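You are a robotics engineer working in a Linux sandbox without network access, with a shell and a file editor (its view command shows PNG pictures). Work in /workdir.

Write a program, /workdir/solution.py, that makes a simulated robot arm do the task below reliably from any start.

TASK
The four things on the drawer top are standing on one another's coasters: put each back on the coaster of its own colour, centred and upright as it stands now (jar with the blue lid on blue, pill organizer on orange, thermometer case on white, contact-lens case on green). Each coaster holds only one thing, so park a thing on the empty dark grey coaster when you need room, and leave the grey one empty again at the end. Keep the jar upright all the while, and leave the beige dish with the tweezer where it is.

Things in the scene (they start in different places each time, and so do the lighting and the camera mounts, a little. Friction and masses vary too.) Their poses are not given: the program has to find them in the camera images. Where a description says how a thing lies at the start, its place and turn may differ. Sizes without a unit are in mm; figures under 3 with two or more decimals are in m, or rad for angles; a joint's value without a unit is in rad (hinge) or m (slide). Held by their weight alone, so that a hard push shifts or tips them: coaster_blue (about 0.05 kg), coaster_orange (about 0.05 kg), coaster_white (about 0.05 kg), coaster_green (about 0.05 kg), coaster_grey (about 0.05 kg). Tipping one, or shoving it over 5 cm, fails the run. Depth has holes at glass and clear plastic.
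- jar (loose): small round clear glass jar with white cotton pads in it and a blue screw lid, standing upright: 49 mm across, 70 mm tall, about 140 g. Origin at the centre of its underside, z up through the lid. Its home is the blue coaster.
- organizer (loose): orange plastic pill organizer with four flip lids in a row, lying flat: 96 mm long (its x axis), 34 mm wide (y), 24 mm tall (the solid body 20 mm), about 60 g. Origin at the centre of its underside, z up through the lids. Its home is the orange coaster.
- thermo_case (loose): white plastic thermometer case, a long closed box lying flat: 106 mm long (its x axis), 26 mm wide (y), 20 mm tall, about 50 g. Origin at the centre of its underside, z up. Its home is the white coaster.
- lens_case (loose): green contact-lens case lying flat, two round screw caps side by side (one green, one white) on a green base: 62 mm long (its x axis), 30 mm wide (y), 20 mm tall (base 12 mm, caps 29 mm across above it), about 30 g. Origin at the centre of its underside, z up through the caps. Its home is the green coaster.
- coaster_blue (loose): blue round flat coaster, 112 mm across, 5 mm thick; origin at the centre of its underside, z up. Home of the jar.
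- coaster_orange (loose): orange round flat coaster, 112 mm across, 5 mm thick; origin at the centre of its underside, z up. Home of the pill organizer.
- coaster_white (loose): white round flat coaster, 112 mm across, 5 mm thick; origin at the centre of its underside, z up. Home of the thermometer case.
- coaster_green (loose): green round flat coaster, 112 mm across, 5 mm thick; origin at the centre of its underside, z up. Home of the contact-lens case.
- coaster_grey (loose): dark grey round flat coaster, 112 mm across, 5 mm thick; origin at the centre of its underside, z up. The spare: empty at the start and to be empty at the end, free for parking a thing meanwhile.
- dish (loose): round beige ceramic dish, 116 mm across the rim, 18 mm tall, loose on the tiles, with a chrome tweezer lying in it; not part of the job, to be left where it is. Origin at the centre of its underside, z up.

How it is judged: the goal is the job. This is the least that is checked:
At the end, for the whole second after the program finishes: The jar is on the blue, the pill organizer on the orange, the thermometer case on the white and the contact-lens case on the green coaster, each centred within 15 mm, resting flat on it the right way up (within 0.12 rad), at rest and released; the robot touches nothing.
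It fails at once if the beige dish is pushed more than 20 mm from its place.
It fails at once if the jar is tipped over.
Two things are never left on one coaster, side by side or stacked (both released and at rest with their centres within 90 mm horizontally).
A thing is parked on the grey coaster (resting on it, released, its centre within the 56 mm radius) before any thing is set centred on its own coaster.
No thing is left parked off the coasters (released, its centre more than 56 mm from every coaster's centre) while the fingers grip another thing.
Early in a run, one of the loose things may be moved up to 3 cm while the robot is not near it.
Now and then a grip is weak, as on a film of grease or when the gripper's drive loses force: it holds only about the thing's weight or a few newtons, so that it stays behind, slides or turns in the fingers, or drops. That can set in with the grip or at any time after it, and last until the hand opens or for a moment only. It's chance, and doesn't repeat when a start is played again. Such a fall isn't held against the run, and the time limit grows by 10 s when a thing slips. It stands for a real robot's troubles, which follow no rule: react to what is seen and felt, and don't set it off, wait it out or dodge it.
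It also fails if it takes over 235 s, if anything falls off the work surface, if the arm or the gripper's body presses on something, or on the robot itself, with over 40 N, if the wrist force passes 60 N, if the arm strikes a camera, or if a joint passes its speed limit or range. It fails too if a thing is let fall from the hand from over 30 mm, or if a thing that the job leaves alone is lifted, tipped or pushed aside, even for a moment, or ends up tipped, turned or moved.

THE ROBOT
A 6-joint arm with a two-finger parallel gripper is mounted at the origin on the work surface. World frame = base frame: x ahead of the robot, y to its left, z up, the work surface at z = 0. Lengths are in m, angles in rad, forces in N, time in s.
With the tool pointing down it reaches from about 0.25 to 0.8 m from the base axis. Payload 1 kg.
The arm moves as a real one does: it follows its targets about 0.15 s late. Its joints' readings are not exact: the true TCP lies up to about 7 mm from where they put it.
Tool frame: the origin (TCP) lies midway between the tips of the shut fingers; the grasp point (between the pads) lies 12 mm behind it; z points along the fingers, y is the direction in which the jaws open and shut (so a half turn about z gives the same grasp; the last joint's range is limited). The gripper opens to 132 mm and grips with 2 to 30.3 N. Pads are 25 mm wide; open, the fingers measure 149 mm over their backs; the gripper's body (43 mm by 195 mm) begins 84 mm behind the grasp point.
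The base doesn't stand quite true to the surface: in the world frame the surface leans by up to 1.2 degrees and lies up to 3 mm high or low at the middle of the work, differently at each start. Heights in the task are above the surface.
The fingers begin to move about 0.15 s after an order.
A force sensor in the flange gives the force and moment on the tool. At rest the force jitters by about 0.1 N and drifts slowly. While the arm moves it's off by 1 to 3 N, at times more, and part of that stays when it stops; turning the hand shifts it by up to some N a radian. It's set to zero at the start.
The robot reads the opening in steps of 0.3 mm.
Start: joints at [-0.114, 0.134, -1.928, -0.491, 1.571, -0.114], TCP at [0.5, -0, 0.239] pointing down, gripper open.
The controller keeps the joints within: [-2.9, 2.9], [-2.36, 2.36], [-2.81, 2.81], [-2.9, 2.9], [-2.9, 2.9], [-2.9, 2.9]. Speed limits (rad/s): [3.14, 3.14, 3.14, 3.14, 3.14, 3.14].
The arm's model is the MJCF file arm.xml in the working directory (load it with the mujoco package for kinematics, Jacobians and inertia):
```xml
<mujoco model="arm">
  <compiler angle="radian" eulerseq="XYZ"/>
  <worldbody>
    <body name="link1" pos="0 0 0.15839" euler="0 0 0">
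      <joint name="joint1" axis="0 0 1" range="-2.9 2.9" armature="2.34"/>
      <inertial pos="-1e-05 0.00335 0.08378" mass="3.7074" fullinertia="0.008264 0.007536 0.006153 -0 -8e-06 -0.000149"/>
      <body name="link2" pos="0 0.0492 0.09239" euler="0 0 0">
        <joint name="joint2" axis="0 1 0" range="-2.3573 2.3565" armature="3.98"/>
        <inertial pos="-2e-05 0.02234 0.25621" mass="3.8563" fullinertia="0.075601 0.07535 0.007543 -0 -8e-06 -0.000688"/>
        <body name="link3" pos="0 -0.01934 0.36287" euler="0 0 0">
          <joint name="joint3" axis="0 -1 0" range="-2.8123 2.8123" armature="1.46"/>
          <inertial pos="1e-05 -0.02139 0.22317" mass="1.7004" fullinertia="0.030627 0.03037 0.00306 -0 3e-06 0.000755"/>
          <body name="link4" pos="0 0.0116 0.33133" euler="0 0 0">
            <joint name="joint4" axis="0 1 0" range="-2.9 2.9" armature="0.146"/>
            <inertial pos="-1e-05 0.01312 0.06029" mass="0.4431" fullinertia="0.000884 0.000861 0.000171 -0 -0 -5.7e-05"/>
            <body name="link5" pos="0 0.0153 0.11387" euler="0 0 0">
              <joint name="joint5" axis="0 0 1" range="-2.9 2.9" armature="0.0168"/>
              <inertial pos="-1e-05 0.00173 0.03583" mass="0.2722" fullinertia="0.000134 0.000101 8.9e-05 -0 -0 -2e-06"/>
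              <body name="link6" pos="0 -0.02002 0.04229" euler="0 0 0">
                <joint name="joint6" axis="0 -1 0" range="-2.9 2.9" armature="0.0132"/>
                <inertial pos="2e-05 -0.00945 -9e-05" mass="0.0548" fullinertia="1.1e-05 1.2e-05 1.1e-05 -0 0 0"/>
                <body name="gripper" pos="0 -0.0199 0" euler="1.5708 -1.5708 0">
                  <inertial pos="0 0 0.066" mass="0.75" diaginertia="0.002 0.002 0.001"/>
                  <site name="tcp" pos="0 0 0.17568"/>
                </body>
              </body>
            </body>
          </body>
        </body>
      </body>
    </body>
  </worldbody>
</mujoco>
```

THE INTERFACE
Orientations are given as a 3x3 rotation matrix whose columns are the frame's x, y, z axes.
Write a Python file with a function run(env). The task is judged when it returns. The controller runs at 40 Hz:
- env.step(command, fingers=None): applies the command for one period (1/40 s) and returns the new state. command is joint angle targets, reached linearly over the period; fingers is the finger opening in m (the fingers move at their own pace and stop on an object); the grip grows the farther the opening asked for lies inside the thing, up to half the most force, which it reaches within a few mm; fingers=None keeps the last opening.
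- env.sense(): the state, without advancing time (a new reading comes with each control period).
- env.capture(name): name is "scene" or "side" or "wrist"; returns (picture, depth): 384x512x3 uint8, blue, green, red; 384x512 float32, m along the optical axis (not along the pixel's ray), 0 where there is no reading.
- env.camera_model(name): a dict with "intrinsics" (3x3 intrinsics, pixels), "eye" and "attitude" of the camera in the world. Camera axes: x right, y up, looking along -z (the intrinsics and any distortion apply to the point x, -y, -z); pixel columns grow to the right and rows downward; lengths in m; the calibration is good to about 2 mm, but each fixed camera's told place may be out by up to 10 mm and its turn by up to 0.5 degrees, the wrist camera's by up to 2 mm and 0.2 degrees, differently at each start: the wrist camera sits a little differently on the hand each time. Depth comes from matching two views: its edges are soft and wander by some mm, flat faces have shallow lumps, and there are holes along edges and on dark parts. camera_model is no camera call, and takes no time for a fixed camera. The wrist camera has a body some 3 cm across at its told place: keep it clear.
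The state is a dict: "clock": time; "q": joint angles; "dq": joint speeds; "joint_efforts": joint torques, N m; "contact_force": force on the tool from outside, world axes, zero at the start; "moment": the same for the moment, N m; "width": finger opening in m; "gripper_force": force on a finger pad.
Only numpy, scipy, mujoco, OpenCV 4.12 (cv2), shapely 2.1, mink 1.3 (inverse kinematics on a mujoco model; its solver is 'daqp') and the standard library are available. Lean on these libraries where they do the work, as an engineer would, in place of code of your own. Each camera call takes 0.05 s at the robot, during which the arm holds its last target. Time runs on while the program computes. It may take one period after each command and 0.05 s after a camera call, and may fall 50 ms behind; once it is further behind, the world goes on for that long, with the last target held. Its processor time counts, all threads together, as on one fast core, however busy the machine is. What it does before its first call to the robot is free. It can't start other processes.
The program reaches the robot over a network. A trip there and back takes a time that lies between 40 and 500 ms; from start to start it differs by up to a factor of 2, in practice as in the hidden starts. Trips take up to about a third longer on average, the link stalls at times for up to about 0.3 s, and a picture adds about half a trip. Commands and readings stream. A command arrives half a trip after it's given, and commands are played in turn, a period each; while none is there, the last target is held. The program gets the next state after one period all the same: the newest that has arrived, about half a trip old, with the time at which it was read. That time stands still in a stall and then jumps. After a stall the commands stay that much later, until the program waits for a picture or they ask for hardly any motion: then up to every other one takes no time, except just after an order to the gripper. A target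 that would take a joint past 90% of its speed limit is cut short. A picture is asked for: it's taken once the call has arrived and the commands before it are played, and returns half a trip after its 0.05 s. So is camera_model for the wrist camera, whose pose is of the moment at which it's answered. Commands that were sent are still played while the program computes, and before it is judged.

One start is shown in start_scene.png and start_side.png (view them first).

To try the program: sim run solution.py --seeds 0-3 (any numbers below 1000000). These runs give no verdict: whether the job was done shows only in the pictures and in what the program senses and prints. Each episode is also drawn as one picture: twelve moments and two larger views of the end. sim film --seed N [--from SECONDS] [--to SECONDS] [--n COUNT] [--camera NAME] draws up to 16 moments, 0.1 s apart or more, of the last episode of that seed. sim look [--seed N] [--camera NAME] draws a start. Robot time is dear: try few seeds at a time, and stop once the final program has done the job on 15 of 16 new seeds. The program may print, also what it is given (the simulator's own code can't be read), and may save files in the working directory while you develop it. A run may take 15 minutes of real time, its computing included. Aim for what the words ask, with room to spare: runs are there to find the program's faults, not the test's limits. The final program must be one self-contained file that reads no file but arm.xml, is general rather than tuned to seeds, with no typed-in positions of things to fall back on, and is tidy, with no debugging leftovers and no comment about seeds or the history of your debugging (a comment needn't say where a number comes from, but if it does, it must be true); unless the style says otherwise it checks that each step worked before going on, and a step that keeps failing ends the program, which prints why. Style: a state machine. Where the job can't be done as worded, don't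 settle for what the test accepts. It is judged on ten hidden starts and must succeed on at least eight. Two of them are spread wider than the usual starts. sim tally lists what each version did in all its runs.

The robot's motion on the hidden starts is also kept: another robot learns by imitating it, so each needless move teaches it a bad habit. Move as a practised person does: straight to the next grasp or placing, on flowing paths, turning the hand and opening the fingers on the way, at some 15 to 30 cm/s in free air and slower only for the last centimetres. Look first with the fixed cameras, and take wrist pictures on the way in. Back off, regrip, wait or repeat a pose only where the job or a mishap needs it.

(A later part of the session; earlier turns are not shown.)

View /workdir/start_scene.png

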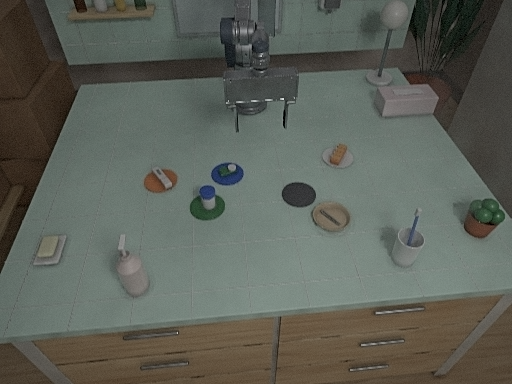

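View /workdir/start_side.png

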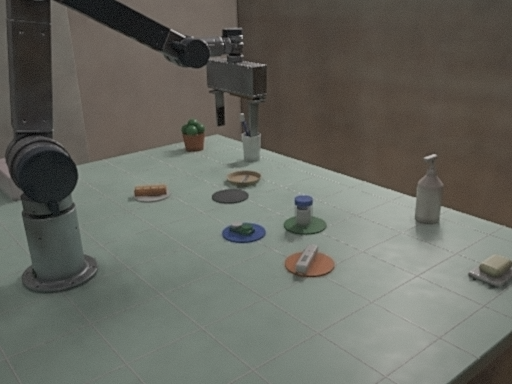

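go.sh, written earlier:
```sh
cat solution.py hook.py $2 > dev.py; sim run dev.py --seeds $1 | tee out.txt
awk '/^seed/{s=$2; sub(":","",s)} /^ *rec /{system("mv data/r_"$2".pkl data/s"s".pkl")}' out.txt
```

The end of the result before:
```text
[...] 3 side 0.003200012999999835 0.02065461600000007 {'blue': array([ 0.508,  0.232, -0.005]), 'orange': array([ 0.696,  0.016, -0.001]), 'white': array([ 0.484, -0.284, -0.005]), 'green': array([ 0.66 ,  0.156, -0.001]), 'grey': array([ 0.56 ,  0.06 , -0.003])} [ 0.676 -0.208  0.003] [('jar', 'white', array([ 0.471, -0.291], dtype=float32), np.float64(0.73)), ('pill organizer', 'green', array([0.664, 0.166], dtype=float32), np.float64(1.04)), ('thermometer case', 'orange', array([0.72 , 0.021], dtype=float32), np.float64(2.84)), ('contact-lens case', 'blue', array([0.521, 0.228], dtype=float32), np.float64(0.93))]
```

```bash
cd /workdir; bash go.sh 0-1; python -c "
import pickle
for i in (0,1): print('\n'.join(pickle.load(open(f'data/s{i}.pkl','rb'))['notes']))"
```

```text
seed 0: ran (37.65 s, 0.06 s of it while the program computed)
  peaks (forces smoothed over 0.04 s; joint_speed as a share of its limit): {'wrist_N': 3.88, 'joint_speed': 0.41}
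  printed:
    6.2 s: the contact-lens case is on the grey coaster
    13.8 s: the pill organizer is on the orange coaster
    19.9 s: the thermometer case is on the white coaster
    26.2 s: the jar is on the blue coaster
    34.4 s: the contact-lens case is on the green coaster
    jar [ 4.  -0.6 -0. ]
    pill organizer [-0.   1.6  0. ]
    thermometer case [ 4.5  1.  -0. ]
    contact-lens case [ 3.4 -0.2 -0. ]
    Done: every thing is on its own coaster.
    rec 93963
seed 1: ran (47.5 s)
  peaks (forces smoothed over 0.04 s; joint_speed as a share of its limit): {'wrist_N': 5.27, 'joint_speed': 0.38}
  printed:
    6.8 s: the contact-lens case is on the grey coaster
    14.8 s: the jar is on the blue coaster
    22.4 s: the contact-lens case is on the green coaster
    29.5 s: the pill organizer is on the grey coaster
    37.0 s: the thermometer case is on the white coaster
    44.0 s: the pill organizer is on the orange coaster
    jar [ 3.2  4.8 -0. ]
    pill organizer [ 4.7  2.1 -0.1]
    thermometer case [ 8.7  4.8 -0.1]
    contact-lens case [ 3.5 -2.7 -0.1]
    Done: every thing is on its own coaster.
    rec 28741
seed 0 drawn, picture: /workdir/pics/film_6_0.png
seed 1 drawn, picture: /workdir/pics/film_6_1.png
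2 run
1.8 approach:contact-lens case:grey at [592.7 107.2  15.5] h=5.0 tool=[-4.7  4.7 47.7] tilt=0.003 True
      coaster grey [418.  270.   16.4] moved [18.   2.  -9.7]
4.9 set_down:contact-lens case:grey at [400.1 265.9  58.5] h=47.3 tool=[-1.6  0.2  5.2] tilt=0.009 True
6.2 release:contact-lens case:grey at [418.3 268.8  16.1] h=5.0 tool=[-2.3  1.4  6. ] tilt=0.008 True
      coaster grey [419.  269.   16.1] moved [ 1.  -1.  -0.3]
8.8 approach:pill organizer:orange at [ 384.5 -238.3    8.4] h=3.9 tool=[ 5.2  9.5 59.2] tilt=0.004 True
      coaster orange [593.  109.   14.8] moved [ 5.  -3.  -7.6]
12.5 set_down:pill organizer:orange at [586.1 109.5  54. ] h=44.3 tool=[-0.4  1.5  4.3] tilt=0.013 True
13.7 release:pill organizer:orange at [591.7 108.7  14. ] h=4.0 tool=[-1.4  2.6  5.3] tilt=0.008 True
      coaster orange [593. 108.  15.] moved [ 0.  -1.   0.3]
15.4 approach:thermometer case:white at [583.  -97.4  11. ] h=4.9 tool=[-7.4  4.9 57.2] tilt=0.006 True
      coaster white [ 379.  -235.    10.6] moved [-1.  -7.  -7.6]
18.6 set_down:thermometer case:white at [ 381.4 -228.9   51.5] h=45.8 tool=[0.9 1.  3.1] tilt=0.003 True
19.9 release:thermometer case:white at [ 377.3 -234.9    9.9] h=5.0 tool=[0.1 1.6 3.7] tilt=0.003 True
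      coaster white [ 379. -234.   10.] moved [ 0.   1.  -0.6]
21.5 approach:jar:blue at [ 552.8 -271.6   10.2] h=5.0 tool=[  4.1   2.2 103.8] tilt=0.003 True
      coaster blue [586.  -95.   12.9] moved [ 6.   1.  -6.1]
24.9 set_down:jar:blue at [578.7 -94.5  52.8] h=45.0 tool=[-2.1 -0.4 44.7] tilt=0.009 True
26.1 release:jar:blue at [585.7 -96.9  12.6] h=5.1 tool=[-1.8  1.5 45.8] tilt=0.001 True
      coaster blue [585.  -98.   12.6] moved [-1.  -3.  -0.4]
28.8 approach:contact-lens case:green at [418.  271.1  14.8] h=4.9 tool=[ 1.3 -2.9 60.1] tilt=0.011 True
      coaster green [ 550.  -276.    10.8] moved [ 6.  -8.  -5.6]
33.2 set_down:contact-lens case:green at [ 542.2 -268.2   45.1] h=39.3 tool=[-1.2  1.8  3.8] tilt=0.009 True
34.4 release:contact-lens case:green at [ 550.  -276.6   10.9] h=5.1 tool=[-1.6  2.   4.1] tilt=0.007 True
      coaster green [ 549.  -275.    10.8] moved [-1.  1. -0.]
      coaster blue [580.  -94.   19.1] moved [-5.   4.   6.5]
      coaster orange [589.  111.   22.5] moved [-4.   3.   7.5]
      coaster white [ 374.  -227.    17.9] moved [-5.   7.   7.9]
      coaster green [ 543.  -269.    16.3] moved [-6.   6.   5.4]
2.2 approach:contact-lens case:grey at [510.8 -82.3   9.4] h=5.1 tool=[-5.4  4.3 53.3] tilt=0.013 True
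      coaster grey [689.   35.    7.2] moved [-3.  -1.  13.8]
5.3 set_down:contact-lens case:grey at [690.8  34.2  48.8] h=46.6 tool=[-0.7 -0.5  3.3] tilt=0.006 True
6.7 release:contact-lens case:grey at [688.3  34.6   8. ] h=5.1 tool=[-1.2 -0.   2.4] tilt=0.009 True
      coaster grey [690.   32.    7.9] moved [ 1.  -3.   0.6]
9.6 approach:jar:blue at [ 386.3 -365.9   13.6] h=5.2 tool=[ -3.8   4.8 103.3] tilt=0.003 True
      coaster blue [504.  -81.    9.8] moved [ 0. -1. 14.]
13.4 set_down:jar:blue at [500.6 -82.   50.8] h=46.0 tool=[-2.1 -0.7 46.7] tilt=0.008 True
14.8 release:jar:blue at [503.7 -80.6   9.9] h=5.2 tool=[-2.5 -1.3 47. ] tilt=0.002 True
      coaster blue [503.  -83.    9.7] moved [-1. -2. -0.]
16.7 approach:contact-lens case:green at [692.1  38.3   8.4] h=5.0 tool=[ 5.3 -6.3 53.9] tilt=0.014 True
      coaster green [ 388.  -366.    12.6] moved [-4.  -2.  15.9]
20.9 set_down:contact-lens case:green at [ 391.1 -361.1   51.6] h=44.1 tool=[-1.9 -1.9  4.7] tilt=0.018 True
22.3 release:contact-lens case:green at [ 386.3 -367.2   12.7] h=5.1 tool=[-3.  -0.3  4.5] tilt=0.009 True
      coaster green [ 388.  -366.    12.6] moved [ 0.  0. -0.]
24.1 approach:pill organizer:grey at [ 580.5 -355.6    7.6] h=4.0 tool=[-1.6  0.3 62.3] tilt=0.009 True
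      coaster grey [691.  34.   7.] moved [ 1.   2.  -0.9]
28.0 set_down:pill organizer:grey at [687.4  29.3  49.8] h=47.8 tool=[-2.2  1.2  3.2] tilt=0.011 True
29.5 release:pill organizer:grey at [691.5  35.6   7.3] h=4.1 tool=[-1.9 -0.2  3.4] tilt=0.004 True
      coaster grey [691.   31.    8.3] moved [ 0.  -3.   1.3]
31.2 approach:thermometer case:white at [683.  179.8   5.7] h=5.1 tool=[-1.1  0.  59.4] tilt=0.003 True
      coaster white [ 581.  -355.     9.5] moved [-3.  -3.  15.6]
35.6 set_down:thermometer case:white at [ 581.9 -351.2   48.2] h=43.7 tool=[-1.2 -1.4  2.1] tilt=0.017 True
36.9 release:thermometer case:white at [ 581.8 -356.2   10.3] h=5.0 tool=[-1.6 -0.2  1.6] tilt=0.001 True
      coaster white [ 580.  -355.    10.3] moved [-1.   0.   0.8]
39.4 approach:pill organizer:orange at [692.6  38.    6.7] h=4.1 tool=[ 2.2 -4.9 62.5] tilt=0.006 True
      coaster orange [688.  179.    6.6] moved [ 0.  -1.  12.8]
42.5 set_down:pill organizer:orange at [684.  179.2  48.6] h=46.9 tool=[-3.7  0.   4.5] tilt=0.011 True
43.9 release:pill organizer:orange at [689.6 179.6   7.2] h=4.1 tool=[-2.4 -0.3  4.4] tilt=0.004 True
      coaster orange [689.  178.    8.1] moved [ 1.  -1.   1.5]
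      coaster blue [504.  -81.   -4.2] moved [  1.   2. -14.]
      coaster orange [688.  178.   -6.1] moved [ -1.    0.  -14.2]
      coaster white [ 579.  -353.    -6.1] moved [ -1.    2.  -16.3]
      coaster green [ 389.  -363.    -3.4] moved [  1.   3. -16.]
```

```bash
cd /workdir; cat > show.py <<'E'
import pickle,sys,cv2,numpy as np,mujoco
s=sys.argv[1];d=pickle.load(open(f'data/s{s}.pkl','rb'))
I=[]
for p in d['pics']:
    im=cv2.resize(p['pic'][0],(384,288));cv2.putText(im,'%.1f %s'%(p['state']['clock'],p['tag']),(3,14),0,.45,(0,0,255),1);I.append(im)
while len(I)%5:I.append(I[0]*0)
cv2.imwrite('pics/seen.png',np.vstack([np.hstack(I[i:i+5]) for i in range(0,len(I),5)]))
m=mujoco.MjModel.from_xml_path('arm.xml');D=mujoco.MjData(m)
def fk(q):D.qpos[:]=q;mujoco.mj_kinematics(m,D);return D.site_xpos[0].copy()
L=d['log'];t=np.array([l[3]['clock'] for l in L]);P=np.array([fk(l[3]['q']) for l in L]);C=np.array([fk(l[1]) for l in L])
g=lambda k:np.array([l[3][k] for l in L])
rows=[('z',[P[:,2],C[:,2]]),('speed',[np.r_[0,np.linalg.norm(np.diff(C,axis=0),axis=1)*40]]),('width',[g('width')]),('grip',[g('gripper_force')]),('F',list(g('contact_force').T)),('q6',[g('q')[:,5]])]
W=1900;im=np.full((180*len(rows),W,3),255,np.uint8)
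for k in range(int(t[-1])+1):
    x=int(k/t[-1]*W);cv2.line(im,(x,0),(x,2000),(225,)*3);cv2.putText(im,str(k),(x,im.shape[0]-2),0,.35,0)
for r,(n,Y) in enumerate(rows):
    lo,hi=np.min(Y),np.max(Y);cv2.putText(im,f'{n} {lo:.3f}..{hi:.3f}',(0,r*180+12),0,.5,0)
    for y,c in zip(Y,[(0,0,255),(0,160,0),(255,0,0)]):cv2.polylines(im,[np.c_[t/t[-1]*W,r*180+170-(y-lo)/(hi-lo)*155].astype(np.int32)],False,c)
cv2.imwrite('pics/plot.png',im)
E
python show.py 1
```

View /workdir/pics/film_6_1.png

View /workdir/pics/seen.png

View /workdir/pics/plot.png

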